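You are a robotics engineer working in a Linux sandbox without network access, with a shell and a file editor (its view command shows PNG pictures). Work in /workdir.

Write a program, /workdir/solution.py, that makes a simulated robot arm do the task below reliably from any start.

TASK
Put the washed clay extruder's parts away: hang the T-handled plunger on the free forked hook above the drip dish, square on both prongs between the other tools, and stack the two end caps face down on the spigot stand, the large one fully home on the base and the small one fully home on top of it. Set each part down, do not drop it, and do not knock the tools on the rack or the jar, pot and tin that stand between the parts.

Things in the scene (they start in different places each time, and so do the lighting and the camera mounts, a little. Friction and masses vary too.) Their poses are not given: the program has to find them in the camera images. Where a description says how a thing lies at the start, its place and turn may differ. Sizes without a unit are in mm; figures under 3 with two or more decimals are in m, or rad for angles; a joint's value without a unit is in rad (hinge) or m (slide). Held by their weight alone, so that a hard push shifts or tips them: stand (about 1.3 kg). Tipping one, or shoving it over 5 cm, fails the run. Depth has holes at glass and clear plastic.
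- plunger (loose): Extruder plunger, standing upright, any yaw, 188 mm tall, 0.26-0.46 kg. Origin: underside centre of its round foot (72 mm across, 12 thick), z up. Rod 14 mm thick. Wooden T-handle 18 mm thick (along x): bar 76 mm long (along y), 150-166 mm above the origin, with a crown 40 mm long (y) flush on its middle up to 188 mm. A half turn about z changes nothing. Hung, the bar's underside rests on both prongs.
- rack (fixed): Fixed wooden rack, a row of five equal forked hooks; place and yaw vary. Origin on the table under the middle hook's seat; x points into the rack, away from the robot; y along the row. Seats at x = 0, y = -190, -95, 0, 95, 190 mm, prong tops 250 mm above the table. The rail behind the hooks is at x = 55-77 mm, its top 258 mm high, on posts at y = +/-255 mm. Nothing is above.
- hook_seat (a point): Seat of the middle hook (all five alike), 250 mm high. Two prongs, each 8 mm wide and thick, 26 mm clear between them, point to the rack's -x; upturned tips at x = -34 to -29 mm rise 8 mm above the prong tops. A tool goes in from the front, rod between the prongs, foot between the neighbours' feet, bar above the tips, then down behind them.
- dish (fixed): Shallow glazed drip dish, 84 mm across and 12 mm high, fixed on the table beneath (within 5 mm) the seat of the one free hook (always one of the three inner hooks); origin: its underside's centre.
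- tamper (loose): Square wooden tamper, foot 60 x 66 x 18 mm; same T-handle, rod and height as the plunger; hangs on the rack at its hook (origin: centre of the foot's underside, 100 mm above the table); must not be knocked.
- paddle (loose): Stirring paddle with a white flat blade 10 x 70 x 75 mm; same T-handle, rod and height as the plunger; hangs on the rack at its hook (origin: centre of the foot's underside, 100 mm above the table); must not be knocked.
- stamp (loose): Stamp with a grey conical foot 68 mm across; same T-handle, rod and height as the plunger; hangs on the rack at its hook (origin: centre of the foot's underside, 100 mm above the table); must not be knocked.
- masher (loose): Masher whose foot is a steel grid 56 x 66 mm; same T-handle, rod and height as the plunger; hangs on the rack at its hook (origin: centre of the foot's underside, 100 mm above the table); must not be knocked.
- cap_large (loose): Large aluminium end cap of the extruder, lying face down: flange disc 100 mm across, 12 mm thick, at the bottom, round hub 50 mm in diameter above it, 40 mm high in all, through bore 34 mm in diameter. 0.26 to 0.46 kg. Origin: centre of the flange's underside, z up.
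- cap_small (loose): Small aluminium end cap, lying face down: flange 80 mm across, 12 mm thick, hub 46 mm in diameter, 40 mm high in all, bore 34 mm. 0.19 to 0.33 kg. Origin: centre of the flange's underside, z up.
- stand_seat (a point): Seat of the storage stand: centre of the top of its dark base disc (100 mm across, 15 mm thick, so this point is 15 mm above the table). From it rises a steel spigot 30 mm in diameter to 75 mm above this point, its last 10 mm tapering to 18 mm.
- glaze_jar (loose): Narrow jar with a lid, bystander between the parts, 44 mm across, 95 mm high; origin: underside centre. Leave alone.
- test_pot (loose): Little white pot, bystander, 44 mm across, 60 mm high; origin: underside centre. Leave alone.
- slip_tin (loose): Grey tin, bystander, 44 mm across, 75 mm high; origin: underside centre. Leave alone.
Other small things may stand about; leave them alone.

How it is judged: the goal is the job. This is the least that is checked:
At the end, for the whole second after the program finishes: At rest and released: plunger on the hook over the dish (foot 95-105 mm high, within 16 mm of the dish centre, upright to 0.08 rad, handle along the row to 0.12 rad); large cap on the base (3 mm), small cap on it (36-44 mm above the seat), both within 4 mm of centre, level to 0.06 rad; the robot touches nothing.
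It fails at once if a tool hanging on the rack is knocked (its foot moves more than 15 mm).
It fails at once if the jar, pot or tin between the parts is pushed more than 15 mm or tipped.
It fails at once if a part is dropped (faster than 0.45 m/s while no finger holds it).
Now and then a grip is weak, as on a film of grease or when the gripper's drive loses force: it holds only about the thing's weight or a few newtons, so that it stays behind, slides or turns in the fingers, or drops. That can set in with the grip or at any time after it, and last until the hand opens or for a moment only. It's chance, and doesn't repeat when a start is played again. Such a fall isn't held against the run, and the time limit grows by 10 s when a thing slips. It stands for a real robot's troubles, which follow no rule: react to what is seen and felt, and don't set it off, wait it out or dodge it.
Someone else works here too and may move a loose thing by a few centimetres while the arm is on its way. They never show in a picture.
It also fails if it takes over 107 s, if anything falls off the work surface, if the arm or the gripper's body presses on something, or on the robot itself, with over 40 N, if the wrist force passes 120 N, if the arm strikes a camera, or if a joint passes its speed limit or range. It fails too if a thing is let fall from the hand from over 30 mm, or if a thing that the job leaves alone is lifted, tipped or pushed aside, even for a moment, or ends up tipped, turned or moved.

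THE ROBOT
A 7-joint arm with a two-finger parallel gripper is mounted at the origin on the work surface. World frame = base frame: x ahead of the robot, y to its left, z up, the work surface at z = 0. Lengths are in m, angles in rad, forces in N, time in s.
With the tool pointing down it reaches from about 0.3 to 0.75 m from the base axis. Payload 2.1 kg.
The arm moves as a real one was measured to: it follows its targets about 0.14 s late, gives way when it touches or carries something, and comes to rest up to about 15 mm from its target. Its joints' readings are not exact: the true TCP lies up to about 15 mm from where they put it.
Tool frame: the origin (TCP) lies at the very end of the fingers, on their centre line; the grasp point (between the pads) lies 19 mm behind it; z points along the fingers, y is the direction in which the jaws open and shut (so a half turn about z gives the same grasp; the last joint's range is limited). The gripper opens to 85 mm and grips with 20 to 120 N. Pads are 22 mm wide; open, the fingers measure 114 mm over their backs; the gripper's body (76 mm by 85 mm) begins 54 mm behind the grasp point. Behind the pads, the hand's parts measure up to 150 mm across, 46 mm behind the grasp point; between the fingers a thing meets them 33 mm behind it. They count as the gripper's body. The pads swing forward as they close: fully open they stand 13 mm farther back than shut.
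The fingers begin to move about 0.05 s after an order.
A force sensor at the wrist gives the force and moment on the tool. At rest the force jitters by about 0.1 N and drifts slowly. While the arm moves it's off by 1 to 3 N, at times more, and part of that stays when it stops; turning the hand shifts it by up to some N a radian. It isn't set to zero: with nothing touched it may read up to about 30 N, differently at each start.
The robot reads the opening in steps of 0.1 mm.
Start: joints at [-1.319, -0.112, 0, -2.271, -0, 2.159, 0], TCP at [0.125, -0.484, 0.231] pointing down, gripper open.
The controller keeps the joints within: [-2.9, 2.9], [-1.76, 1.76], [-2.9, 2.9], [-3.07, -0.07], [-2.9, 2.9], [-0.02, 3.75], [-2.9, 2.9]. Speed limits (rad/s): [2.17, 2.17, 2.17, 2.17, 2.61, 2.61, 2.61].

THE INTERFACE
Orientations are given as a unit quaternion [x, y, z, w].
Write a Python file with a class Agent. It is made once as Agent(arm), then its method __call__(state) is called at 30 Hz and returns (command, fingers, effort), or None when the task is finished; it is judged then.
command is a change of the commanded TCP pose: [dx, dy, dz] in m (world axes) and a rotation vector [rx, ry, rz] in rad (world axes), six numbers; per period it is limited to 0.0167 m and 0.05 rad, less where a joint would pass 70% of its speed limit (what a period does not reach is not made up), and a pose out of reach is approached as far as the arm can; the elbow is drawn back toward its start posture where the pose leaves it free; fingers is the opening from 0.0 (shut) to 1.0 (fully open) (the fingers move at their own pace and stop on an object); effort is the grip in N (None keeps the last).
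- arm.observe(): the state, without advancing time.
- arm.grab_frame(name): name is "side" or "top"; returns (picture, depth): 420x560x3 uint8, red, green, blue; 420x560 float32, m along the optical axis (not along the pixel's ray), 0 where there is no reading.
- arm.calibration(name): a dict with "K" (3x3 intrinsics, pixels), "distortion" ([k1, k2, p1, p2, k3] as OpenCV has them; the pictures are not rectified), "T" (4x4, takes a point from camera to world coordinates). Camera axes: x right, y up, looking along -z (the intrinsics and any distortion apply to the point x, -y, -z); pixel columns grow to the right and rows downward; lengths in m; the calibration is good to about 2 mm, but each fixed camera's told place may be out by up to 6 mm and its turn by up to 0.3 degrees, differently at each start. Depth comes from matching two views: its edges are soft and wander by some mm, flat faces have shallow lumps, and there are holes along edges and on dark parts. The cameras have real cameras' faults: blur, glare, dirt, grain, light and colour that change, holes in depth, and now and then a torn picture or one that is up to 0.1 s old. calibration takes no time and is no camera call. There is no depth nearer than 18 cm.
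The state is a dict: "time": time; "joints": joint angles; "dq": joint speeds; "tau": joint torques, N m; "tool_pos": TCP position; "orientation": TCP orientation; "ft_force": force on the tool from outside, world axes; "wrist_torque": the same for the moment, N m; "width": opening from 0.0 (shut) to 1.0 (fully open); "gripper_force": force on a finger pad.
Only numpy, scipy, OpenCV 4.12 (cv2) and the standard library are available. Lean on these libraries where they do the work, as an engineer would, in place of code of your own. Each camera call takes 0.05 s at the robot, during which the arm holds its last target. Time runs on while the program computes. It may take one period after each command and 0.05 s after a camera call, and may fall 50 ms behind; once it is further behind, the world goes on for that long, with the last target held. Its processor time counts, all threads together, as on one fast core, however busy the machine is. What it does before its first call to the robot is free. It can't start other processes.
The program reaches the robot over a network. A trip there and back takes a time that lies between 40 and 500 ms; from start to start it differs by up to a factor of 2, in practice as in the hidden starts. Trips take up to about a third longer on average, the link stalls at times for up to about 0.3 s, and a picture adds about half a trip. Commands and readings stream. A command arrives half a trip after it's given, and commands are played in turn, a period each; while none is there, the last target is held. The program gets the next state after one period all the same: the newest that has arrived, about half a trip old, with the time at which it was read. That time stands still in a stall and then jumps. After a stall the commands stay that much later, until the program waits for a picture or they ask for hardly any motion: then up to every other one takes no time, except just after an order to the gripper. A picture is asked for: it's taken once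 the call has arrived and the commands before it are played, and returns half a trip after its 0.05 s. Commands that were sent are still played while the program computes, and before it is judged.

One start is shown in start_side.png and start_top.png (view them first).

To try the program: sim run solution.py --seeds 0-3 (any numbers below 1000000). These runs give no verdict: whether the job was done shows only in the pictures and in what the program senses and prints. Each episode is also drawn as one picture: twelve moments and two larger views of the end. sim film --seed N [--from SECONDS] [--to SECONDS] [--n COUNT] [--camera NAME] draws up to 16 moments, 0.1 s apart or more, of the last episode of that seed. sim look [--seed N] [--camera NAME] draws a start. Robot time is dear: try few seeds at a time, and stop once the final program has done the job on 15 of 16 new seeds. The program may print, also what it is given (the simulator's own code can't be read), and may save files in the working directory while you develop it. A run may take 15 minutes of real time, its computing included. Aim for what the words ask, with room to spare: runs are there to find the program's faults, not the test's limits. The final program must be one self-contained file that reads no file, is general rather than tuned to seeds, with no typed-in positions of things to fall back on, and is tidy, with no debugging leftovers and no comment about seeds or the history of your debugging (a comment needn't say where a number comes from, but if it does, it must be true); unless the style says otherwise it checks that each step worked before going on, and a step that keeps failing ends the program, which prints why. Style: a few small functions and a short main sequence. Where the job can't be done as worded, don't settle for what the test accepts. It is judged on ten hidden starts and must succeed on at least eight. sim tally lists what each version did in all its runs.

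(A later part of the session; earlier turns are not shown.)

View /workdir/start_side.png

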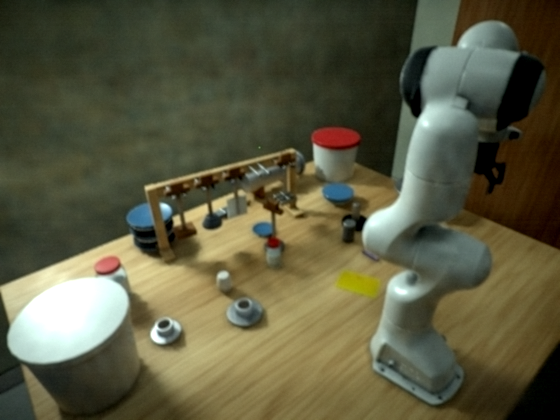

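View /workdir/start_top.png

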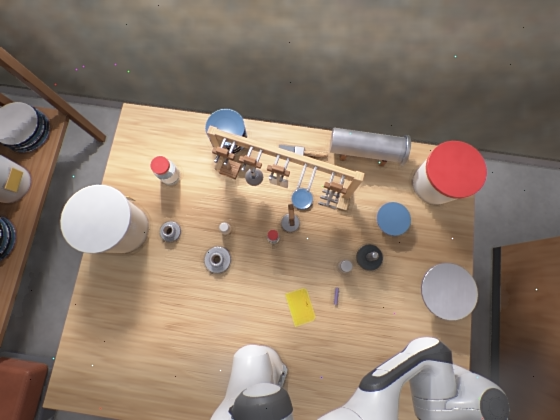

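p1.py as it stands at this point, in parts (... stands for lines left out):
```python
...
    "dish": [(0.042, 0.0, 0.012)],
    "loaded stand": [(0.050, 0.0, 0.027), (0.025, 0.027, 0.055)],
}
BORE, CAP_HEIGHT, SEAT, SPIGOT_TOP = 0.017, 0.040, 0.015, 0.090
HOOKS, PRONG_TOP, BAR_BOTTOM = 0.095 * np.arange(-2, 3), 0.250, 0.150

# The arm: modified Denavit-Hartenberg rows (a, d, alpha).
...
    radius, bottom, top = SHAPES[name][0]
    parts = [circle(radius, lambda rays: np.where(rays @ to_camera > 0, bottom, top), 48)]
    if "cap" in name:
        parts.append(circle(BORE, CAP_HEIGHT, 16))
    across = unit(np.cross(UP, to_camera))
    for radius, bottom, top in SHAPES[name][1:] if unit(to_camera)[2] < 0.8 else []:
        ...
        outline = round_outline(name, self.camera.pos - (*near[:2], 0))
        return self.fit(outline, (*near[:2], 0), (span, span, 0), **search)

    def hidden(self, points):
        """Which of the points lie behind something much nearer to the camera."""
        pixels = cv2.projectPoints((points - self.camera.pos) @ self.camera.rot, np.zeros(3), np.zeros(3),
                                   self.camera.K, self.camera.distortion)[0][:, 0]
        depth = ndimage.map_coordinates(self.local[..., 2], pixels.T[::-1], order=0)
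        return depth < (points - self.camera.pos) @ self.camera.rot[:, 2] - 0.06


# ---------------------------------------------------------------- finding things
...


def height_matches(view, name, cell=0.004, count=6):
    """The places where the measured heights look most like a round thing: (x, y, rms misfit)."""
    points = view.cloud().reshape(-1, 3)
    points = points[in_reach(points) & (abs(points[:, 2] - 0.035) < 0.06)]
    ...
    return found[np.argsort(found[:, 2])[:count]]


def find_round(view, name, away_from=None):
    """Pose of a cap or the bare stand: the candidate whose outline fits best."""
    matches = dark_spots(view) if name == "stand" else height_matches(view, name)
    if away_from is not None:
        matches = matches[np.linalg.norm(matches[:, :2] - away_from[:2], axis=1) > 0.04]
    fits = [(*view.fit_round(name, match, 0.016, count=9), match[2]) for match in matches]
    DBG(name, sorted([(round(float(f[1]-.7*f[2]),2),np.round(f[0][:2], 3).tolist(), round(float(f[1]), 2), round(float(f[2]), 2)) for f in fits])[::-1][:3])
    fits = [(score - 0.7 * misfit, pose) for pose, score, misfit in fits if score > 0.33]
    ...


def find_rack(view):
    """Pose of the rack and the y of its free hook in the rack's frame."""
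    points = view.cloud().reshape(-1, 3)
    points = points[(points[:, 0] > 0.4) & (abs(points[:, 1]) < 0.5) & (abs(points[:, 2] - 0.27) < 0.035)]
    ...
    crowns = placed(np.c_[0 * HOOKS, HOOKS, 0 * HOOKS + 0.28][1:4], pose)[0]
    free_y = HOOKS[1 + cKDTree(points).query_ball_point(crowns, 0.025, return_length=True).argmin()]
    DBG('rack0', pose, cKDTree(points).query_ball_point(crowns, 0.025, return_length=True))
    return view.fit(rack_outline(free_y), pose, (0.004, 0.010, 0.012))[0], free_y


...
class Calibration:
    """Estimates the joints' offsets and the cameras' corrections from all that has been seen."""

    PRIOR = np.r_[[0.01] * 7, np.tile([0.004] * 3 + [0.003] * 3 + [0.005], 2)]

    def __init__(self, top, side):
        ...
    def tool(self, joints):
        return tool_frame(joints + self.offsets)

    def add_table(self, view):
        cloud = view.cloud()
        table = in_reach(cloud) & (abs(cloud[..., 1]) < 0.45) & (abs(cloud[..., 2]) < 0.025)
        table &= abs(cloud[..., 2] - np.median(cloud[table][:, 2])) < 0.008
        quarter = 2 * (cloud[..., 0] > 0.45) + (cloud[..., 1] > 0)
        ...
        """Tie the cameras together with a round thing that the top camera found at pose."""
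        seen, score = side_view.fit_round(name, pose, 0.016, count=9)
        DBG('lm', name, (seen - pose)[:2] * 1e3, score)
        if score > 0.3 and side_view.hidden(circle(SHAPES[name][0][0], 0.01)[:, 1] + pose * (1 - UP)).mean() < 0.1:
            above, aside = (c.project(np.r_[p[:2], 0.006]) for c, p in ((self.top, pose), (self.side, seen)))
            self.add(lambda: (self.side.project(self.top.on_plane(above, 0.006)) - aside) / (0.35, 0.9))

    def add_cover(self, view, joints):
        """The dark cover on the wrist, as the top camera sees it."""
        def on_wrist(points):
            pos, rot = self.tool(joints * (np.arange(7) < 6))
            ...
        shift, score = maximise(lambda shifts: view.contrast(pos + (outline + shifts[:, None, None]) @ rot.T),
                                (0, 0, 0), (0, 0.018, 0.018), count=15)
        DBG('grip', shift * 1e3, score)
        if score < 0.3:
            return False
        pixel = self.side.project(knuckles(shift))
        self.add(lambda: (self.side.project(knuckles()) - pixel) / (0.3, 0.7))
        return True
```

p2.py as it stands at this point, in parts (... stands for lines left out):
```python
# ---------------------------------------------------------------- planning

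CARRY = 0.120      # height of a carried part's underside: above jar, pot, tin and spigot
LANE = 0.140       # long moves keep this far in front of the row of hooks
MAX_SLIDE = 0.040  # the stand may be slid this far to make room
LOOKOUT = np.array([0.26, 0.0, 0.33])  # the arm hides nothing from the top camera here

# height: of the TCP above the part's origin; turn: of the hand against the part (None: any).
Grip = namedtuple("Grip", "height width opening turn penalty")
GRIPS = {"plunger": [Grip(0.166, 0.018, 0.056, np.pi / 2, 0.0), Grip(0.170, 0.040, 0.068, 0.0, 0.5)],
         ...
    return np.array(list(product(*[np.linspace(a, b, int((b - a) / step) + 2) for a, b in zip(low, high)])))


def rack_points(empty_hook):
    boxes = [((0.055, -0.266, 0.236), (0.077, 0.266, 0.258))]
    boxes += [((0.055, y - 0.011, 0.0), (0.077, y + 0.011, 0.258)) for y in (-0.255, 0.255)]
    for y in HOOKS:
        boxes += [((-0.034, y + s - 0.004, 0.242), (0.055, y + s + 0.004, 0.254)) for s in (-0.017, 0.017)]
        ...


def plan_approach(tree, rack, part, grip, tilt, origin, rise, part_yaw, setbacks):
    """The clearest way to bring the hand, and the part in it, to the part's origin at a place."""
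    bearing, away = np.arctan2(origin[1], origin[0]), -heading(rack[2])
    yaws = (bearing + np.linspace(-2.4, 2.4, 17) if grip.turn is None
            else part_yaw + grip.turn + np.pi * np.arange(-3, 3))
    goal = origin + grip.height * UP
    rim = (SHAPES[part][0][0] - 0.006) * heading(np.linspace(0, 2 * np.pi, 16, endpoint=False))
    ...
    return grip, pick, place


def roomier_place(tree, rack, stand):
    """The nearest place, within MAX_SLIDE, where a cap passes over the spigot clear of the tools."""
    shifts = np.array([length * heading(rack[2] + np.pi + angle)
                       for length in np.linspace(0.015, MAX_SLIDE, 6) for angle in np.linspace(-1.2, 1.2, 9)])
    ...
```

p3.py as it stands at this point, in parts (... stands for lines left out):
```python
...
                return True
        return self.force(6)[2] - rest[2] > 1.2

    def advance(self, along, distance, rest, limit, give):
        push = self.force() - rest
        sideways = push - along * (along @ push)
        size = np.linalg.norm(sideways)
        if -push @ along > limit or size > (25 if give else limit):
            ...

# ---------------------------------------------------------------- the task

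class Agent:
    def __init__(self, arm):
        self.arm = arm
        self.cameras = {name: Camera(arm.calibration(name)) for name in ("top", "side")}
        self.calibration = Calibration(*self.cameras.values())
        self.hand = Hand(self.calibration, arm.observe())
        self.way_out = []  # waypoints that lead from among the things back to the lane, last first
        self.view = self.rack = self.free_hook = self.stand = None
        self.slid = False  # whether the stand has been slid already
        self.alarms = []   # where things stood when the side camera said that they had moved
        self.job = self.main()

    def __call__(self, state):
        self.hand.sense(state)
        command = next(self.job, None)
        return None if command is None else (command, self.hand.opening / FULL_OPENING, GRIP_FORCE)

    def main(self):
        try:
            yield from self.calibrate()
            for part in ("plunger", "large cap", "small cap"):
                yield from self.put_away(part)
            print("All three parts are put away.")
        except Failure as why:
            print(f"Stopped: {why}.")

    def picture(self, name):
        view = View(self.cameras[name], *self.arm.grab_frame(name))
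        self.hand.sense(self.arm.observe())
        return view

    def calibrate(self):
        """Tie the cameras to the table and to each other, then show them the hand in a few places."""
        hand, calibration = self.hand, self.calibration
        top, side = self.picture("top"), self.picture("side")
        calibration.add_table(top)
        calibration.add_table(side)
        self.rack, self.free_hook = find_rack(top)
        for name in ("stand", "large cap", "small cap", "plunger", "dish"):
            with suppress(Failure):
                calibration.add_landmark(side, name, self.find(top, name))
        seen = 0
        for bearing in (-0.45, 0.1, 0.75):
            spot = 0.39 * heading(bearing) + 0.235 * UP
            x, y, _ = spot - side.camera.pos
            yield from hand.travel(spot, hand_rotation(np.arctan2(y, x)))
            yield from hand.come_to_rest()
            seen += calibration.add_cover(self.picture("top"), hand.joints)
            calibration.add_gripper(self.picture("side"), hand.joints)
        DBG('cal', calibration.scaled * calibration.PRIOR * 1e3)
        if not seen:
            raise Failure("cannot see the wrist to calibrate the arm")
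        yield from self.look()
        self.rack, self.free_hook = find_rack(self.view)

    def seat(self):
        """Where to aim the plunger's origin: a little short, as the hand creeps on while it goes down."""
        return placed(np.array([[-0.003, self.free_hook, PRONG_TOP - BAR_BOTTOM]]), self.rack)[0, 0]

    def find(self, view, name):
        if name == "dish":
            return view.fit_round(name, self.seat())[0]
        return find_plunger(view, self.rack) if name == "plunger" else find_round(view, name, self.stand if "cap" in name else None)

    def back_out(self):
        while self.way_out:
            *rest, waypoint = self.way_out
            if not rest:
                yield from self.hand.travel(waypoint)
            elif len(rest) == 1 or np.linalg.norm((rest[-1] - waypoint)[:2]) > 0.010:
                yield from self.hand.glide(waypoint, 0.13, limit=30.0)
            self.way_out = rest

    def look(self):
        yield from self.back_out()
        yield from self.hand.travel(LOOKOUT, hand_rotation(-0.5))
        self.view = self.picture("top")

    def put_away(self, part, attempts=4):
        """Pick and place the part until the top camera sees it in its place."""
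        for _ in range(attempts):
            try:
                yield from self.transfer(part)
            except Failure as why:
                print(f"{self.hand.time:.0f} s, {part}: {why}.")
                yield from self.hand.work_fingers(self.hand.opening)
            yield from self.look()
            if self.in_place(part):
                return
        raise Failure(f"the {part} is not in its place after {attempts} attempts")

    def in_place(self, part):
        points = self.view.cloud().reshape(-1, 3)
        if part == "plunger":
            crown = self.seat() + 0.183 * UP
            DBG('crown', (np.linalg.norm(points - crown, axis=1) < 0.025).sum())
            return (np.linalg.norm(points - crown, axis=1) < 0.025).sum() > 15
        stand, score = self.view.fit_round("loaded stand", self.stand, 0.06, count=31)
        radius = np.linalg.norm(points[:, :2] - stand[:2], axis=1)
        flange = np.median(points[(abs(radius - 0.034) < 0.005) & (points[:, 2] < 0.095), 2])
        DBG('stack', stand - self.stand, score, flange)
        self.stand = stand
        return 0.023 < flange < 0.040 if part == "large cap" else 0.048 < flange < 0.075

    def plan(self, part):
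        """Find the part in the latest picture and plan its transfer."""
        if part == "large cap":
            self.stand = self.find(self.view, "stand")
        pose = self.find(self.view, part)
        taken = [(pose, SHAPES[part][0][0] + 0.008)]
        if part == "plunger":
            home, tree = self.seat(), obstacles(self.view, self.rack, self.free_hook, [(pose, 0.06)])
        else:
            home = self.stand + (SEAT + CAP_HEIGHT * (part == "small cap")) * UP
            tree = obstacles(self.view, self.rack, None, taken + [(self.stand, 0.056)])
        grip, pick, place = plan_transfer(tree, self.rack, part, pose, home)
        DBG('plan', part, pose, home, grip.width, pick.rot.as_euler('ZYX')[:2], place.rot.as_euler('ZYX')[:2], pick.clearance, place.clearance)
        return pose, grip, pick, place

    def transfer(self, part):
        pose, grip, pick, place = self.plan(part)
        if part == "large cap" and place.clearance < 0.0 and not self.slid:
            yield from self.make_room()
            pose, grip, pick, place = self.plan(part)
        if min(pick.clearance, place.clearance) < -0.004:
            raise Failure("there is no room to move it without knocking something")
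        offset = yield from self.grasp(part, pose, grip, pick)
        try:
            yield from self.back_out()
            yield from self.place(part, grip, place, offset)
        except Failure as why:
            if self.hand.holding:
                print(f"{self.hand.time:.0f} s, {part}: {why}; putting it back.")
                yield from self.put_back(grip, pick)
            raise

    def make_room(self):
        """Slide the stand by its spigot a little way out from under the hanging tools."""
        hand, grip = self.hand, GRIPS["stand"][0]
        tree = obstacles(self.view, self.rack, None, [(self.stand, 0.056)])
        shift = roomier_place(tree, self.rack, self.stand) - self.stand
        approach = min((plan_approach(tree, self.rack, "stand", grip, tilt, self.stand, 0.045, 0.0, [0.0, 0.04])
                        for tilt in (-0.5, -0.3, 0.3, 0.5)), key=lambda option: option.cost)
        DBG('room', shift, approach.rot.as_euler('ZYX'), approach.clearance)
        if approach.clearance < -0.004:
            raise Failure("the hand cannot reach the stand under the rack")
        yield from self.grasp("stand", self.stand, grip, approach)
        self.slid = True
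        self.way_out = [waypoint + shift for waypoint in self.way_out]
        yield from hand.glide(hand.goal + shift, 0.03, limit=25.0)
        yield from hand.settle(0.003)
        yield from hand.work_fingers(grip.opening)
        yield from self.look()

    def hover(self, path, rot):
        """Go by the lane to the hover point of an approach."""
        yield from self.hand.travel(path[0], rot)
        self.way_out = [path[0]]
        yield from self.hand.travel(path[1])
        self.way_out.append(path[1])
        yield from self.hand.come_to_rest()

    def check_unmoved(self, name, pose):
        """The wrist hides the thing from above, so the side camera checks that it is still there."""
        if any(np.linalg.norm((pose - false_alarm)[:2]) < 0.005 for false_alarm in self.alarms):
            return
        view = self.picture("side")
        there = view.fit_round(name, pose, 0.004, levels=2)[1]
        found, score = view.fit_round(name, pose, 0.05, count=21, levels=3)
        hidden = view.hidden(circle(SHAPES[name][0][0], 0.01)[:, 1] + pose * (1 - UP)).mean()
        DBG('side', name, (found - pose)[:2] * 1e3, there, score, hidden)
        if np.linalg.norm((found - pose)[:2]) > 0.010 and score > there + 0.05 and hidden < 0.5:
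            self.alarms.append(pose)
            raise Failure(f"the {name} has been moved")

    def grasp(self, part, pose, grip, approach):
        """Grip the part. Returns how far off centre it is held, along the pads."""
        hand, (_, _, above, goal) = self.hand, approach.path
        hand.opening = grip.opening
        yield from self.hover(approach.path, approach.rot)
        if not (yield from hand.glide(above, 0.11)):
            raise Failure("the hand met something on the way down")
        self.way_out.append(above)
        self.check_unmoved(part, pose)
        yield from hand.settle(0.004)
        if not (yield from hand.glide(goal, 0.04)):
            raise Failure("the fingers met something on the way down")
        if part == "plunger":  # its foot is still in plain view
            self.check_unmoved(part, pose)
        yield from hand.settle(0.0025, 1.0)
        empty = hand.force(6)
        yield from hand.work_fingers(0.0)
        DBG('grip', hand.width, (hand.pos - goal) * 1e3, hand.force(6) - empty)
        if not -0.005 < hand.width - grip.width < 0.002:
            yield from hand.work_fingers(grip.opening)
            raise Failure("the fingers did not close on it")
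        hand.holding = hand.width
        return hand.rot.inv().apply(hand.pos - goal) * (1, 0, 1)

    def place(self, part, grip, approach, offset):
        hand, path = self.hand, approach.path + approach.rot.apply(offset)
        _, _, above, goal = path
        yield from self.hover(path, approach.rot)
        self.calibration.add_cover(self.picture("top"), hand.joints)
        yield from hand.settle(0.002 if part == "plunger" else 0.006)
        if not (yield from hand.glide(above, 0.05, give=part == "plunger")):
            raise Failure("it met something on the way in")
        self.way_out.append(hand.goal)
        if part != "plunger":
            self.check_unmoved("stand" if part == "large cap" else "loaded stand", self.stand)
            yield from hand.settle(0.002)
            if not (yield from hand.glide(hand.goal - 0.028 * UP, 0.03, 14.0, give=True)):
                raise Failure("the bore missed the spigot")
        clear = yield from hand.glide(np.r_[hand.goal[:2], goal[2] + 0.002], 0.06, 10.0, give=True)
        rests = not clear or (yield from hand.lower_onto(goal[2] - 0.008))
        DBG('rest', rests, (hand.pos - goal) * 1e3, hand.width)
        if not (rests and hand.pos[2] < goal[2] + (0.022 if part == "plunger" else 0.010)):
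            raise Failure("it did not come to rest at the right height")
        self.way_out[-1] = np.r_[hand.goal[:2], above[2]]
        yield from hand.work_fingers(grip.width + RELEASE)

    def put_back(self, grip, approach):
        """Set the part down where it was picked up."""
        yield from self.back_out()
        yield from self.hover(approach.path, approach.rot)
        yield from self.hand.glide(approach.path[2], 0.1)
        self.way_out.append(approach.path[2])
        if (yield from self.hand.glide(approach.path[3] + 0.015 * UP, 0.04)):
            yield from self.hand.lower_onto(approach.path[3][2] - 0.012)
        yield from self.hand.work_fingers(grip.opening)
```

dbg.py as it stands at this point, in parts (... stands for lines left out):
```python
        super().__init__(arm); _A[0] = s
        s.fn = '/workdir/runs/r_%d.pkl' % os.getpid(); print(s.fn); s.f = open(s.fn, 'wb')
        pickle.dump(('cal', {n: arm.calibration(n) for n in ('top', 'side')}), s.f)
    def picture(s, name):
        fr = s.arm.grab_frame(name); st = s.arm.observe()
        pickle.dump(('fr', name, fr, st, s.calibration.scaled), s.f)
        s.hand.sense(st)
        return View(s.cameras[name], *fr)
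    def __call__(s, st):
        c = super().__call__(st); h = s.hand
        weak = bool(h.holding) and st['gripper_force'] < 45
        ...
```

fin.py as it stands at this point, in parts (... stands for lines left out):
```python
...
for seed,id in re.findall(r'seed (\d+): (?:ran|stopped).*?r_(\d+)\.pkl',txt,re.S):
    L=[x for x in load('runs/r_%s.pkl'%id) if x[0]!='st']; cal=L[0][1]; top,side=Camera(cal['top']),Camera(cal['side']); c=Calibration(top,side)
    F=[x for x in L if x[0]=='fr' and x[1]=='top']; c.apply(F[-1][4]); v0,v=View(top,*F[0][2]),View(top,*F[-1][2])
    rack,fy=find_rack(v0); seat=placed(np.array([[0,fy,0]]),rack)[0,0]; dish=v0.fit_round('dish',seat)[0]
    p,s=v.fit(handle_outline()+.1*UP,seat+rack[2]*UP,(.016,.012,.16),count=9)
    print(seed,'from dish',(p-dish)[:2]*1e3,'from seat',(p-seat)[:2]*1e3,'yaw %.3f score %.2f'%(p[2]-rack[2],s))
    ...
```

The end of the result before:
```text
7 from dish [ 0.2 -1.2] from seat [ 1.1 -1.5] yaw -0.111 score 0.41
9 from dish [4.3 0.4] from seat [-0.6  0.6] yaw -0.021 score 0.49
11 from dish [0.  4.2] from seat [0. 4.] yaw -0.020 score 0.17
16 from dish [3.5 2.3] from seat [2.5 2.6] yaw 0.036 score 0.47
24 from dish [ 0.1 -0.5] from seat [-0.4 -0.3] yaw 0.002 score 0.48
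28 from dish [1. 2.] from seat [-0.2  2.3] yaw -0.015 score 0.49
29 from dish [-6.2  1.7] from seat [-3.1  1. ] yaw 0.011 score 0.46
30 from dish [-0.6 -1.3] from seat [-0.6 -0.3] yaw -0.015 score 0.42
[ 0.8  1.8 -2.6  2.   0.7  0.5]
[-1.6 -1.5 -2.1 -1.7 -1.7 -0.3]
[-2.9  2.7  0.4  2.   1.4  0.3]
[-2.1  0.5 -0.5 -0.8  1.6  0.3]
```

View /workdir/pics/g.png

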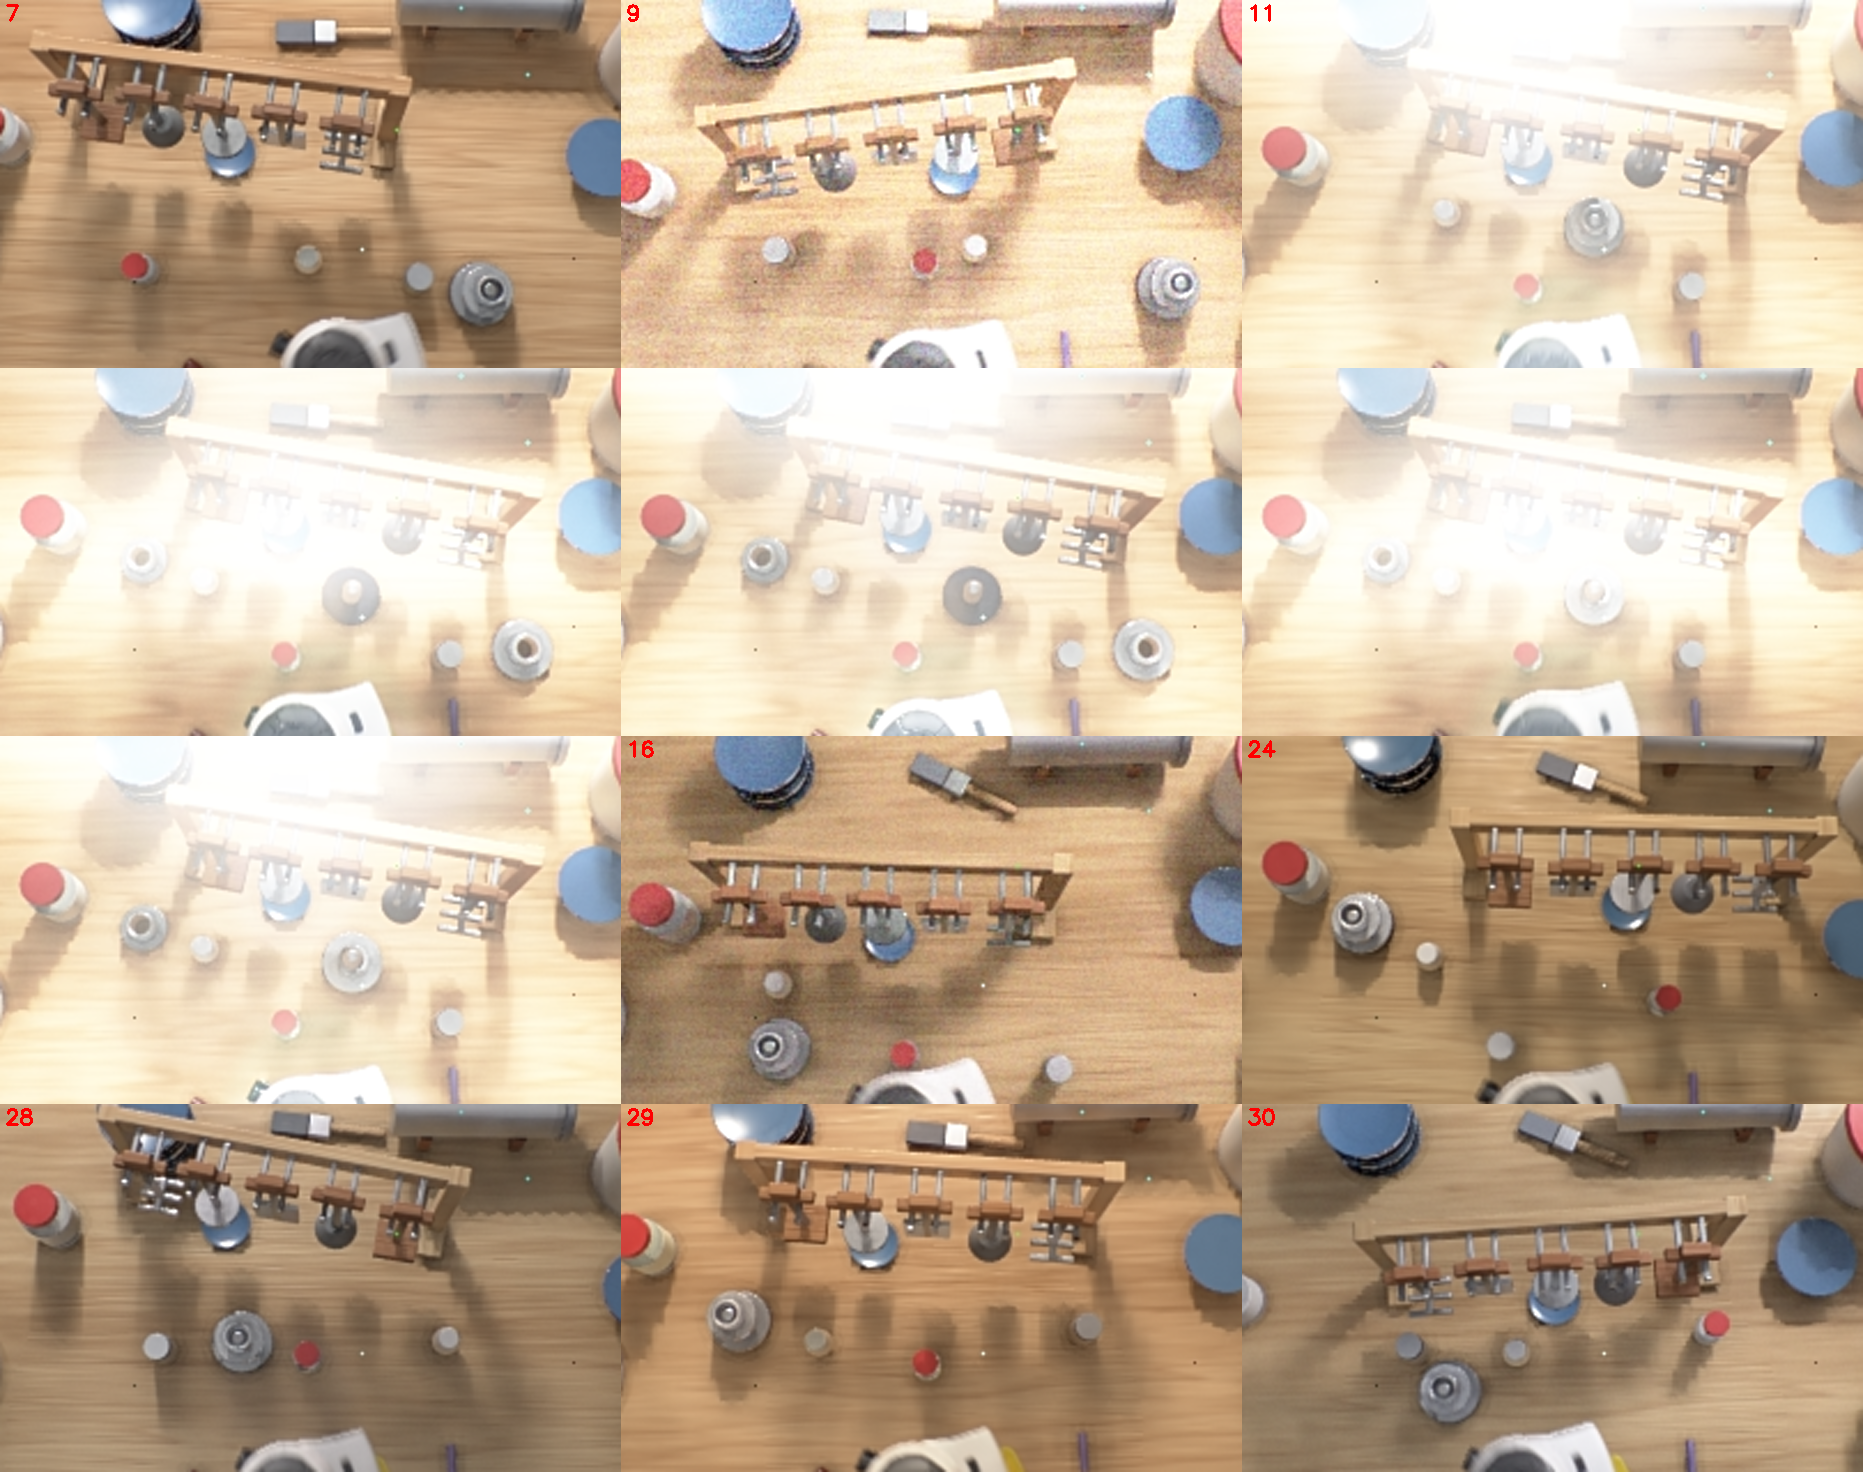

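```bash
cd /workdir; python3 - <<'E'
import pickle,glob,numpy as np
print([round(float((pickle.load(open(f,'rb'))['top'][0][0].min(2)>240).mean()),3) for f in sorted(glob.glob('data/c*'))])
s=open('p1.py').read()
s=s.replace('''    """Pose of the rack and the y of its free hook in the rack's frame."""''','''    """Pose of the rack, the y of its free hook in the rack's frame, and the score of the fit."""''')
s=s.replace("    return view.fit(rack_outline(free_y), pose, (0.004, 0.010, 0.012))[0], free_y","    pose, score = view.fit(rack_outline(free_y), pose, (0.004, 0.010, 0.012))\n    return pose, free_y, score")
s=s.replace('''def find_round(view, name, away_from=None):
    """Pose of a cap or the bare stand: the candidate whose outline fits best."""''','''def find_round(view, name, stand=None):
    """Pose of a loose cap or the bare stand. Where the stand was last seen narrows the search."""''')
s=s.replace('''    if away_from is not None:
        matches = matches[np.linalg.norm(matches[:, :2] - away_from[:2], axis=1) > 0.04]
''','''    if stand is not None:
        distance = np.linalg.norm(matches[:, :2] - stand[:2], axis=1)
        matches = matches[distance < 0.09 if name == "stand" else distance > 0.04]
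''')
s=s.replace('"""The places where the measured heights look most like a round thing: (x, y, rms misfit)."""','"""The places where the measured heights look most like a cap: (x, y, relative misfit)."""')
s=s.replace('''BORE, CAP_HEIGHT, SEAT, SPIGOT_TOP = 0.017, 0.040, 0.015, 0.090
HOOKS, PRONG_TOP, BAR_BOTTOM = 0.095 * np.arange(-2, 3), 0.250, 0.150''','''BORE_RADIUS, CAP_HEIGHT, SEAT, SPIGOT_TOP = 0.017, 0.040, 0.015, 0.090
HOOKS, HUNG = 0.095 * np.arange(-2, 3), 0.100  # the hooks' places along the row; height of a hung tool's foot''').replace("circle(BORE,","circle(BORE_RADIUS,").replace("r < BORE]","r < BORE_RADIUS]")
s=s.replace('''    def hidden(self, points):
        """Which of the points lie behind something much nearer to the camera."""
        pixels = cv2.projectPoints((points - self.camera.pos) @ self.camera.rot, np.zeros(3), np.zeros(3),
                                   self.camera.K, self.camera.distortion)[0][:, 0]
        depth = ndimage.map_coordinates(self.local[..., 2], pixels.T[::-1], order=0)
        return depth < (points - self.camera.pos) @ self.camera.rot[:, 2] - 0.06
''','''    def hidden(self, name, pose):
        """The share of a round thing's rim that lies behind something much nearer to the camera."""
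        camera = self.camera
        rim = (placed(circle(SHAPES[name][0][0], 0.01)[:, 1], pose)[0] - camera.pos) @ camera.rot
        pixels = cv2.projectPoints(rim, np.zeros(3), np.zeros(3), camera.K, camera.distortion)[0][:, 0]
        depth = ndimage.map_coordinates(self.local[..., 2], pixels.T[::-1], order=0)
        return np.mean(depth < rim[:, 2] - 0.06)
''').replace("side_view.hidden(circle(SHAPES[name][0][0], 0.01)[:, 1] + pose * (1 - UP)).mean() < 0.1","side_view.hidden(name, pose) < 0.1")
s=s.replace('''        if score < 0.3:
            return False
        pixel = self.side.project(knuckles(shift))
        self.add(lambda: (self.side.project(knuckles()) - pixel) / (0.3, 0.7))
        return True
''','''        if score > 0.3:
            pixel = self.side.project(knuckles(shift))
            self.add(lambda: (self.side.project(knuckles()) - pixel) / (0.3, 0.7))
''')
s=s.replace('''"""The dark cover on the wrist, as the top camera sees it."""''','''"""The dark cover on the wrist, as the top camera sees it. Returns whether it was seen."""''')
s=s.replace('''    def add_table(self, view):
''','''    def add_table(self, view):
        """The table is at z = 0."""
''').replace('''    PRIOR = np.r_[''','''    # Standard deviations of the 7 offsets and of each camera's correction.
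    PRIOR = np.r_[''')
open('p1.py','w').write(s)

s=open('p2.py').read()
s=s.replace('''# height: of the TCP above the part's origin; turn: of the hand against the part (None: any).''','''# height: of the TCP above the part's origin; width: of what is gripped; opening: on the way in;
# turn: of the hand against the part (None: any); penalty: for a second choice.
# The plunger's crown is gripped across its thickness, or end to end where the rack is in the way.''')
s=s.replace('''def rack_points(empty_hook):
''','''def rack_points(empty_hook):
    """The rack and its tools in the rack's frame. Every tool is given both a foot and a blade."""
''')
s=s.replace('''    """The clearest way to bring the hand, and the part in it, to the part's origin at a place."""''','''    """The clearest way to bring the hand, and the part in it, to the part's origin at a place.

    The last rise metres are vertical; before them the path may keep back from the rack by a setback.
    """''')
s=s.replace('''def roomier_place(tree, rack, stand):
    """The nearest place, within MAX_SLIDE, where''','''def roomier_place(tree, rack, stand):
    """The nearest place, within MAX_SLIDE of stand, where''')
s=s.replace("CARRY = 0.120 ","OVERLAP = 0.004    # the collision model is generous: it may overlap by this much\nCARRY = 0.120 ")
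open('p2.py','w').write(s)

s=open('p3.py').read()
s=s[:s.index("class Agent:")]+'''class Agent:
    def __init__(self, arm):
        self.arm = arm
        self.cameras = {name: Camera(arm.calibration(name)) for name in ("top", "side")}
        self.calibration = Calibration(*self.cameras.values())
        self.hand = Hand(self.calibration, arm.observe())
        self.view = self.rack = self.free_hook = self.stand = self.stand_start = self.last_grip = None
        self.way_out = []  # the waypoints by which the hand came in from the lane
        self.alarms = []   # where things stood when the side camera said that they had moved
        self.job = self.main()

    def __call__(self, state):
        self.hand.sense(state)
        command = next(self.job, None)
        return None if command is None else (command, self.hand.opening / FULL_OPENING, GRIP_FORCE)

    def main(self):
        try:
            yield from self.calibrate()
            yield from self.repeat(self.transfer, self.in_place, "plunger")
            if self.last_grip.penalty or not self.hangs_square():  # the end-to-end grip leaves it askew
                yield from self.repeat(self.square_up, self.hangs_square, "plunger")
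            yield from self.repeat(self.transfer, self.in_place, "large cap")
            yield from self.repeat(self.transfer, self.in_place, "small cap")
            print("All three parts are put away.")
        except Failure as why:
            print(f"Stopped: {why}.")

    def repeat(self, step, worked, part, attempts=6):
        """Do a step until the top camera confirms it."""
        for _ in range(attempts):
            reason = "the camera does not see it in its place"
            try:
                yield from step(part)
            except Failure as why:
                reason = why
                yield from self.hand.work_fingers(self.hand.opening)
            yield from self.look()
            if worked(part):
                return
            print(f"{self.hand.time:.0f} s, {part}: {reason}.")
        raise Failure(f"{attempts} attempts with the {part} failed, the last because {reason}")

    # ------------------------------------------------------------ seeing

    def picture(self, name, retakes=0):
        """A view. Glare comes and goes, so with retakes the darkest of several pictures is kept."""
        picture, depth = self.arm.grab_frame(name)
        for _ in range(retakes):
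            if np.mean(picture.min(axis=2) > 240) > 0.04:
                picture = np.minimum(picture, self.arm.grab_frame(name)[0])
        self.hand.sense(self.arm.observe())
        return View(self.cameras[name], picture, depth)

    def look(self):
        yield from self.back_out()
        yield from self.hand.travel(LOOKOUT, hand_rotation(-0.5))
        yield from self.hand.come_to_rest()
        self.view = self.picture("top", retakes=2)

    def calibrate(self):
        """Tie the cameras to the table and to each other, then show them the hand in a few places."""
        hand, calibration = self.hand, self.calibration
        top, side = self.picture("top", retakes=2), self.picture("side")
        calibration.add_table(top)
        calibration.add_table(side)
        self.rack, self.free_hook, _ = find_rack(top)
        for name in ("stand", "large cap", "small cap", "plunger", "dish"):
            with suppress(Failure):
                calibration.add_landmark(side, name, self.find(top, name))
        seen = 0
        for bearing in (-0.45, 0.1, 0.75):
            spot = 0.39 * heading(bearing) + 0.235 * UP
            x, y, _ = spot - side.camera.pos
            yield from hand.travel(spot, hand_rotation(np.arctan2(y, x)))
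            yield from hand.come_to_rest()
            seen += calibration.add_cover(self.picture("top"), hand.joints)
            calibration.add_gripper(self.picture("side"), hand.joints)
        DBG('cal', calibration.scaled * calibration.PRIOR * 1e3)
        if not seen:
            raise Failure("cannot see the wrist to calibrate the arm")
        yield from self.look()
        self.rack, self.free_hook, _ = max(find_rack(top), find_rack(self.view), key=lambda fit: fit[2])
        DBG('rack', self.rack, _, seen)

    def seat(self):
        """Where to aim the plunger's origin: a little short, as the hand creeps on while it goes down."""
        return placed(np.array([[-0.003, self.free_hook, HUNG]]), self.rack)[0, 0]

    def find(self, view, name):
        if name == "dish":
            return view.fit_round(name, self.seat())[0]
        return find_plunger(view, self.rack) if name == "plunger" else find_round(view, name, self.stand)

    def check_unmoved(self, name, pose):
        """The wrist hides the thing from above, so the side camera checks that it is still there."""
        if any(np.linalg.norm((pose - false_alarm)[:2]) < 0.005 for false_alarm in self.alarms):
            return
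        view = self.picture("side")
        there = view.fit_round(name, pose, 0.004, levels=2)[1]
        found, score = view.fit_round(name, pose, 0.05, count=21, levels=3)
        DBG('side', name, (found - pose)[:2] * 1e3, there, score, view.hidden(name, pose))
        if np.linalg.norm((found - pose)[:2]) > 0.010 and score > there + 0.07 and view.hidden(name, pose) < 0.5:
            self.alarms.append(pose)
            raise Failure(f"the {name} has been moved")

    def in_place(self, part):
        """Whether the depth shows the plunger's crown on the free hook, or the cap's flange on the stand."""
        points = self.view.cloud().reshape(-1, 3)
        if part == "plunger":
            return np.sum(np.linalg.norm(points - self.seat() - 0.183 * UP, axis=1) < 0.025) > 15
        if self.stand is None:
            return False
        self.stand = self.view.fit_round("loaded stand", self.stand, 0.06, count=31)[0]
        radius = np.linalg.norm(points[:, :2] - self.stand[:2], axis=1)
        flange = np.median(points[(abs(radius - 0.034) < 0.005) & (points[:, 2] < 0.095), 2])
        DBG('stack', self.stand, flange)
        return 0.023 < flange < 0.040 if part == "large cap" else 0.048 < flange < 0.075

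    def hangs_square(self, part="plunger"):
        """Whether the plunger hangs on its hook with no skew or shift that the top camera can make out."""
        aim = self.seat() * (1 - UP) + self.rack[2] * UP
        pose, score = self.view.fit(handle_outline() + HUNG * UP, aim, (0.016, 0.008, 0.2), count=9)
        DBG('hung', (pose - aim) * 1e3, score)
        square = abs(pose[2] - aim[2]) < 0.07 and np.linalg.norm((pose - aim)[:2]) < 0.010
        return self.in_place(part) and (square or score < 0.3)

    # ------------------------------------------------------------ handling

    def plan(self, part):
        """Find the part in the latest picture and plan its transfer."""
        if part == "large cap":
            self.stand = self.find(self.view, "stand")
        pose = self.find(self.view, part)
        if part == "plunger":
            home, tree = self.seat(), obstacles(self.view, self.rack, self.free_hook, [(pose, 0.06)])
        else:
            home = self.stand + (SEAT + CAP_HEIGHT * (part == "small cap")) * UP
            tree = obstacles(self.view, self.rack, None, [(pose, SHAPES[part][0][0] + 0.008), (self.stand, 0.056)])
        return pose, *plan_transfer(tree, self.rack, part, pose, home)

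    def transfer(self, part):
        pose, grip, pick, place = self.plan(part)
        if part == "large cap" and place.clearance < 0:
            yield from self.make_room()
            pose, grip, pick, place = self.plan(part)
        DBG('plan', part, pose, place.path[3], grip.width, pick.rot.as_euler('ZYX')[:2], place.rot.as_euler('ZYX')[:2], pick.clearance, place.clearance)
        if min(pick.clearance, place.clearance) < -OVERLAP:
            raise Failure("there is no room to move it without knocking something")
        offset = yield from self.grasp(part, grip, pick, pose)
        try:
            yield from self.back_out()
            yield from self.place(part, grip, place, offset)
        except Failure:
            if self.hand.holding:
                yield from self.put_back(grip, pick)
            raise

    def hover(self, path, rot):
        """Go by the lane to the hover point of an approach."""
        yield from self.hand.travel(path[0], rot)
        self.way_out = [path[0]]
        yield from self.hand.travel(path[1])
        self.way_out.append(path[1])
        yield from self.hand.come_to_rest()

    def back_out(self):
        """Retrace the way in as far as the lane, passing through waypoints that lie on a vertical."""
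        while self.way_out:
            *rest, waypoint = self.way_out
            if not rest:
                yield from self.hand.travel(waypoint)
            elif len(rest) == 1 or np.linalg.norm((rest[-1] - waypoint)[:2]) > 0.010:
                yield from self.hand.glide(waypoint, 0.13, limit=30.0)
            self.way_out = rest

    def grasp(self, part, grip, approach, pose=None):
        """Grip the part, watching that it stays at pose. Returns how far the hand is off centre on it."""
        hand, (_, _, above, goal) = self.hand, approach.path
        hand.opening, self.last_grip = grip.opening, grip
        yield from self.hover(approach.path, approach.rot)
        if not (yield from hand.glide(above, 0.11)):
            raise Failure("the hand met something on the way in")
        self.way_out.append(above)
        if pose is not None:
            self.check_unmoved(part, pose)
        yield from hand.settle(0.004)
        if not (yield from hand.glide(goal, 0.04)):
            raise Failure("the fingers met something on the way down")
        if pose is not None and part == "plunger":  # its foot is still in plain view
            self.check_unmoved(part, pose)
        yield from hand.settle(0.0025, 1.0)
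        yield from hand.work_fingers(0.0)
        DBG('grip', hand.width, (hand.pos - goal) * 1e3, 0)
        if not -0.005 < hand.width - grip.width < 0.002:
            hand.opening = grip.opening
            raise Failure("the fingers did not close on it")
        hand.holding = hand.width
        return hand.rot.inv().apply(hand.pos - goal) * (1, 0, 1)

    def place(self, part, grip, approach, offset):
        """Bring the part in, lower it until it is felt to rest at the right height, and let go."""
        hand, path = self.hand, approach.path + approach.rot.apply(offset)
        _, _, above, goal = path
        yield from self.hover(path, approach.rot)
        self.calibration.add_cover(self.picture("top"), hand.joints)
        yield from hand.settle(0.002 if part == "plunger" else 0.006)
        if not (yield from hand.glide(above, 0.05, give=part == "plunger")):
            raise Failure("it met something on the way in")
        self.way_out.append(hand.goal)
        if part != "plunger":
            self.check_unmoved("stand" if part == "large cap" else "loaded stand", self.stand)
            yield from hand.settle(0.002)
            if not (yield from hand.glide(hand.goal - 0.028 * UP, 0.03, 14.0, give=True)):
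                raise Failure("the bore missed the spigot")
        clear = yield from hand.glide(np.r_[hand.goal[:2], goal[2] + 0.002], 0.06, 10.0, give=True)
        rests = not clear or (yield from hand.lower_onto(goal[2] - 0.008))
        DBG('rest', rests, (hand.pos - goal) * 1e3, hand.width)
        slid = 0.022 if part == "plunger" else 0.015  # as far as it can have slid down the pads
        if not (rests and hand.pos[2] < goal[2] + slid):
            raise Failure("it did not come to rest at the right height")
        self.way_out[-1] = np.r_[hand.goal[:2], above[2]]
        yield from hand.work_fingers(grip.width + RELEASE)

    def put_back(self, grip, approach):
        """Set the part down where it was picked up."""
        hand, (_, _, above, goal) = self.hand, approach.path
        yield from self.back_out()
        yield from self.hover(approach.path, approach.rot)
        yield from hand.glide(above, 0.08)
        self.way_out.append(above)
        if (yield from hand.glide(goal + 0.005 * UP, 0.04)):
            yield from hand.lower_onto(goal[2] - 0.012)
        yield from hand.work_fingers(grip.opening)

    def square_up(self, part):
        """Pinch the hanging plunger's crown across its thickness, which lines it up on its seat."""
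        grip, tree = GRIPS[part][0], obstacles(self.view, self.rack, self.free_hook, [])
        approach = plan_approach(tree, self.rack, part, grip, 0.0, self.seat(), 0.045, self.rack[2], [0.0])
        yield from self.grasp(part, grip, approach)
        yield from self.hand.work_fingers(grip.width + RELEASE)

    def make_room(self):
        """Slide the stand by its spigot a little way out from under the hanging tools."""
        hand, grip = self.hand, GRIPS["stand"][0]
        if self.stand_start is None:
            self.stand_start = self.stand
        tree = obstacles(self.view, self.rack, None, [(self.stand, 0.056)])
        shift = roomier_place(tree, self.rack, self.stand_start) - self.stand
        approach = min((plan_approach(tree, self.rack, "stand", grip, tilt, self.stand, 0.045, 0.0, [0.0, 0.04])
                        for tilt in (-0.5, -0.3, 0.3, 0.5)), key=lambda option: option.cost)
        DBG('room', shift, approach.rot.as_euler('ZYX'), approach.clearance)
        if np.linalg.norm(shift) < 0.008 or approach.clearance < -OVERLAP:
            return
        yield from self.grasp("stand", grip, approach, self.stand)
        if (yield from hand.glide(hand.goal + shift, 0.03, limit=25.0)):
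            yield from hand.settle(0.003)
        self.way_out = [waypoint + (hand.pos - approach.path[3]) * (1 - UP) for waypoint in self.way_out]
        yield from hand.work_fingers(grip.opening)
        yield from self.look()
'''
s=s.replace('''    def advance(self, along, distance, rest, limit, give):
''','''    def advance(self, along, distance, rest, limit, give):
        """One guarded period of a straight move. On contact it takes the load off and returns False."""
''')
open('p3.py','w').write(s)
s=open('dbg.py').read()
a=s.index("    def picture(s"); b=s.index("    def __call__")
s=s[:a]+'''    def picture(s, name, retakes=0):
        global View
        V = View
        def spy(cam, p, d):
            pickle.dump(('fr', name, (p, d), s.arm.observe(), s.calibration.scaled), s.f); return V(cam, p, d)
        View = spy
        try: return super().picture(name, retakes)
        finally: View = V
'''+s[b:]
open('dbg.py','w').write(s)
E
sed -i 's/rack,fy=find_rack(v0)/rack,fy,_=find_rack(v0)/' fin.py
cat > mk.sh <<'E'
cat p1.py p2.py p3.py dbg.py > dev.py
cat p1.py p2.py p3.py | grep -v '^ *DBG(' > solution.py
E
sh mk.sh; awk 'length>120' solution.py; wc -l solution.py
cat > inj.py <<'E'

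_B3 = Agent
class Agent(_B3):
    """First placing of each part is aimed wrongly, to exercise the funnels and the recovery."""
    def place(s, part, grip, approach, offset):
        s.n = getattr(s, 'n', set())
        if part not in s.n:
            s.n.add(part)
            k = int(abs(s.rack[1]) * 1e5) % 2
            e = {'plunger': ERR[0], 'large cap': ERR[1], 'small cap': ERR[2]}[part]
            approach = approach._replace(path=approach.path + e * heading(s.rack[2] + np.pi / 2)); DBG('inject', e)
        yield from super().place(part, grip, approach, offset)
E
(cat dev.py inj.py; echo "ERR=(.010,.007,-.007)") > dev_i1.py; (cat dev.py inj.py; echo "ERR=(.017,0,.015)") > dev_i2.py
sim run dev.py --seeds 7,11 > o.txt; sim run dev_i1.py --seeds 4 >> o.txt; sim run dev_i2.py --seeds 6 >> o.txt;  grep -v -E 'drawn|side' o.txt
```

```text
[0.001, 0.003, 0.002, 0.023, 0.002, 0.02, 0.005, 0.002, 0.001, 0.064, 0.003, 0.08, 0.018, 0.002, 0.016, 0.006, 0.008, 0.001, 0.071, 0.002, 0.016, 0.006, 0.0, 0.001, 0.001, 0.005, 0.002, 0.001]
895 solution.py
seed 7: ran (81.08 s, 2.61 s of it while the program computed)
  peaks (forces smoothed over 0.04 s; joint_speed as a share of its limit): {'wrist_N': 11.38, 'joint_speed': 0.72}
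  printed:
    /workdir/runs/r_23101.pkl
    [10.6] rack [ 0.617  0.136 -0.108] 0.5296 3
    [10.6] plan plunger [ 0.531 -0.008  0.577] [0.614 0.137 0.27 ] 0.04 [ 0.577 -0.34 ] [-0.108 -0.34 ] 0.0013 0.012
    [18.2] grip 0.0383 [3.1 0.8 1.4] 0
    [27.7] rest True [4.4 1.2 0.3] 0.0383
    [38.3] grip 0.0164 [0.5 0.8 3.1] 0
    [43.4] hung [ 0.4 -0.6 17. ] 0.4134
    [43.4] plan large cap [0.429 0.372 0.   ] [ 0.39  -0.281  0.034] 0.05 [0.714 0.   ] [-0.624  0.   ] 0.0177 0.0315
    [48.9] grip 0.0472 [ 2.  -1.4 -0.6] 0
    [57.9] rest True [0.236 0.747 0.657] 0.0472
    [62.1] stack [ 0.393 -0.283  0.   ] 0.0258
    [62.1] plan small cap [0.487 0.205 0.   ] [ 0.393 -0.283  0.073] 0.046 [-0.501  0.   ] [-0.625  0.   ] 0.0361 0.0477
    [67.5] grip 0.0432 [ 1.8 -1.9 -0.2] 0
    [76.0] rest True [ 0.444  0.556 -0.183] 0.0432
    [79.7] stack [ 0.393 -0.283  0.   ] 0.0597
    All three parts are put away.
seed 11: ran (43.33 s, 1.81 s of it while the program computed)
  peaks (forces smoothed over 0.04 s; joint_speed as a share of its limit): {'wrist_N': 4.64, 'joint_speed': 0.61}
  printed:
    /workdir/runs/r_23100.pkl
    [11.8] rack [ 0.589 -0.058 -0.188] 0.525 3
    [11.8] plan plunger [ 0.435  0.207 -1.112] [0.604 0.036 0.266] 0.018 [0.459 0.   ] [1.383 0.   ] 0.038 0.0154
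    [17.1] grip 0.0166 [-0.508 -0.437  0.124] 0
    [25.0] rest True [4.8 0.6 0.8] 0.0166
    [31.2] hung [  3.8   2.5 -31.2] 0.1647
    [33.1] stack [ 0.398 -0.35   0.   ] 0.0139
    33 s, large cap: cannot see the large cap.
    [35.0] stack [ 0.398 -0.35   0.   ] 0.0141
    35 s, large cap: cannot see the stand.
    [36.9] stack [ 0.398 -0.35   0.   ] 0.013
    37 s, large cap: cannot see the stand.
    [38.4] stack [ 0.398 -0.35   0.   ] 0.0139
    38 s, large cap: cannot see the large cap.
    [40.2] stack [ 0.398 -0.351  0.   ] 0.0135
    40 s, large cap: cannot see the large cap.
    [41.9] stack [ 0.398 -0.35   0.   ] 0.0126
    42 s, large cap: cannot see the large cap.
    Stopped: 6 attempts with the large cap failed, the last because cannot see the large cap.
2 run
seed 4: ran (78.43 s, 1.38 s of it while the program computed)
  peaks (forces smoothed over 0.04 s; joint_speed as a share of its limit): {'wrist_N': 11.81, 'joint_speed': 0.65}
  printed:
    /workdir/runs/r_27249.pkl
    [10.1] rack [ 0.675 -0.001 -0.172] 0.5704 3
    [10.1] plan plunger [ 0.502 -0.101 -0.739] [0.688 0.093 0.266] 0.018 [0.832 0.   ] [1.398 0.   ] 0.0438 0.0154
    [15.7] grip 0.0164 [-1.033  0.266 -0.096] 0
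    [16.9] inject 0.01
    [22.9] rest True [ 5.  -6.   1.4] 0.0164
    [28.5] hung [ 4.   4.5 83.9] 0.3802
    [35.0] grip 0.0165 [ 3.   2.  -1.2] 0
    [40.2] hung [-0.6  4.8 11.9] 0.3907
    [40.2] plan large cap [0.473 0.155 0.   ] [ 0.352 -0.307  0.034] 0.05 [0.317 0.   ] [-0.717  0.   ] 0.027 inf
    [45.5] grip 0.0477 [ 0.869 -0.429  1.559] 0
    [46.7] inject 0.007
    [54.1] rest True [-0.195  1.161 -0.098] 0.0477
    [58.7] stack [ 0.356 -0.299  0.   ] 0.0274
    [58.7] plan small cap [0.441 0.306 0.   ] [ 0.356 -0.299  0.073] 0.046 [0.606 0.   ] [-0.699  0.   ] 0.0685 inf
    [63.9] grip 0.0436 [ 1.2 -1.8  0.3] 0
    [65.1] inject -0.007
    [72.5] rest True [ 0.3  2.6 -0.2] 0.0437
    [77.0] stack [ 0.357 -0.302  0.   ] 0.0573
    All three parts are put away.
1 run
seed 6: ran (118.79 s, 2.61 s of it while the program computed)
  peaks (forces smoothed over 0.04 s; joint_speed as a share of its limit): {'wrist_N': 22.14, 'joint_speed': 0.69}
  printed:
    /workdir/runs/r_29080.pkl
    [9.8] rack [ 0.656 -0.017 -0.046] 0.5713 3
    [9.8] plan plunger [ 0.427  0.338 -0.318] [0.657 0.078 0.266] 0.018 [1.252 0.   ] [1.524 0.   ] inf 0.0154
    [17.3] grip 0.0165 [-0.47  -0.961  0.099] 0
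    [18.5] inject 0.017
    34 s, plunger: it met something on the way in.
    [33.9] plan plunger [ 0.428  0.34  -0.299] [0.657 0.078 0.266] 0.018 [1.271 0.   ] [1.524 0.   ] inf 0.0154
    [40.0] grip 0.0165 [ 1.3 -1.7 -0.1] 0
    [40.1] WEAK True [0.43  0.338 0.166] 30.7622
    [40.5] WEAK False [0.43  0.339 0.169] 73.8254
    [48.7] rest True [4.9 1.4 2.2] 0.0163
    [54.9] hung [  2.5   4.7 -42.7] 0.4679
    [54.9] plan large cap [ 0.378 -0.281  0.   ] [0.539 0.001 0.034] 0.05 [-0.64  0.  ] [-0.598  0.   ] 0.0251 0.0308
    [60.2] grip 0.0477 [1.9 1.1 1.6] 0
    [61.4] inject 0
    [70.2] rest True [-0.451  0.264  0.541] 0.0477
    [74.8] stack [ 0.54 -0.    0.  ] 0.0288
    [74.8] plan small cap [0.445 0.081 0.   ] [ 0.54  -0.     0.073] 0.046 [0.179 0.   ] [-0.6  0. ] 0.0335 0.0345
    [79.6] grip 0.0431 [0.852 0.687 1.059] 0
    [80.8] inject 0.015
    [88.4] rest True [-0.9  0.3 31.8] 0.0431
    [99.1] stack [0.54  0.001 0.   ] 0.027
    99 s, small cap: it did not come to rest at the right height.
    [99.1] plan small cap [0.447 0.081 0.   ] [0.54  0.001 0.073] 0.046 [0.179 0.   ] [-0.599  0.   ] 0.0284 0.0349
    [104.3] grip 0.0429 [1.9 0.2 2.5] 0
    [113.5] rest True [-1.589  0.467 -0.214] 0.0429
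    [117.4] stack [0.54 0.   0.  ] 0.0598
    All three parts are put away.
1 run
```

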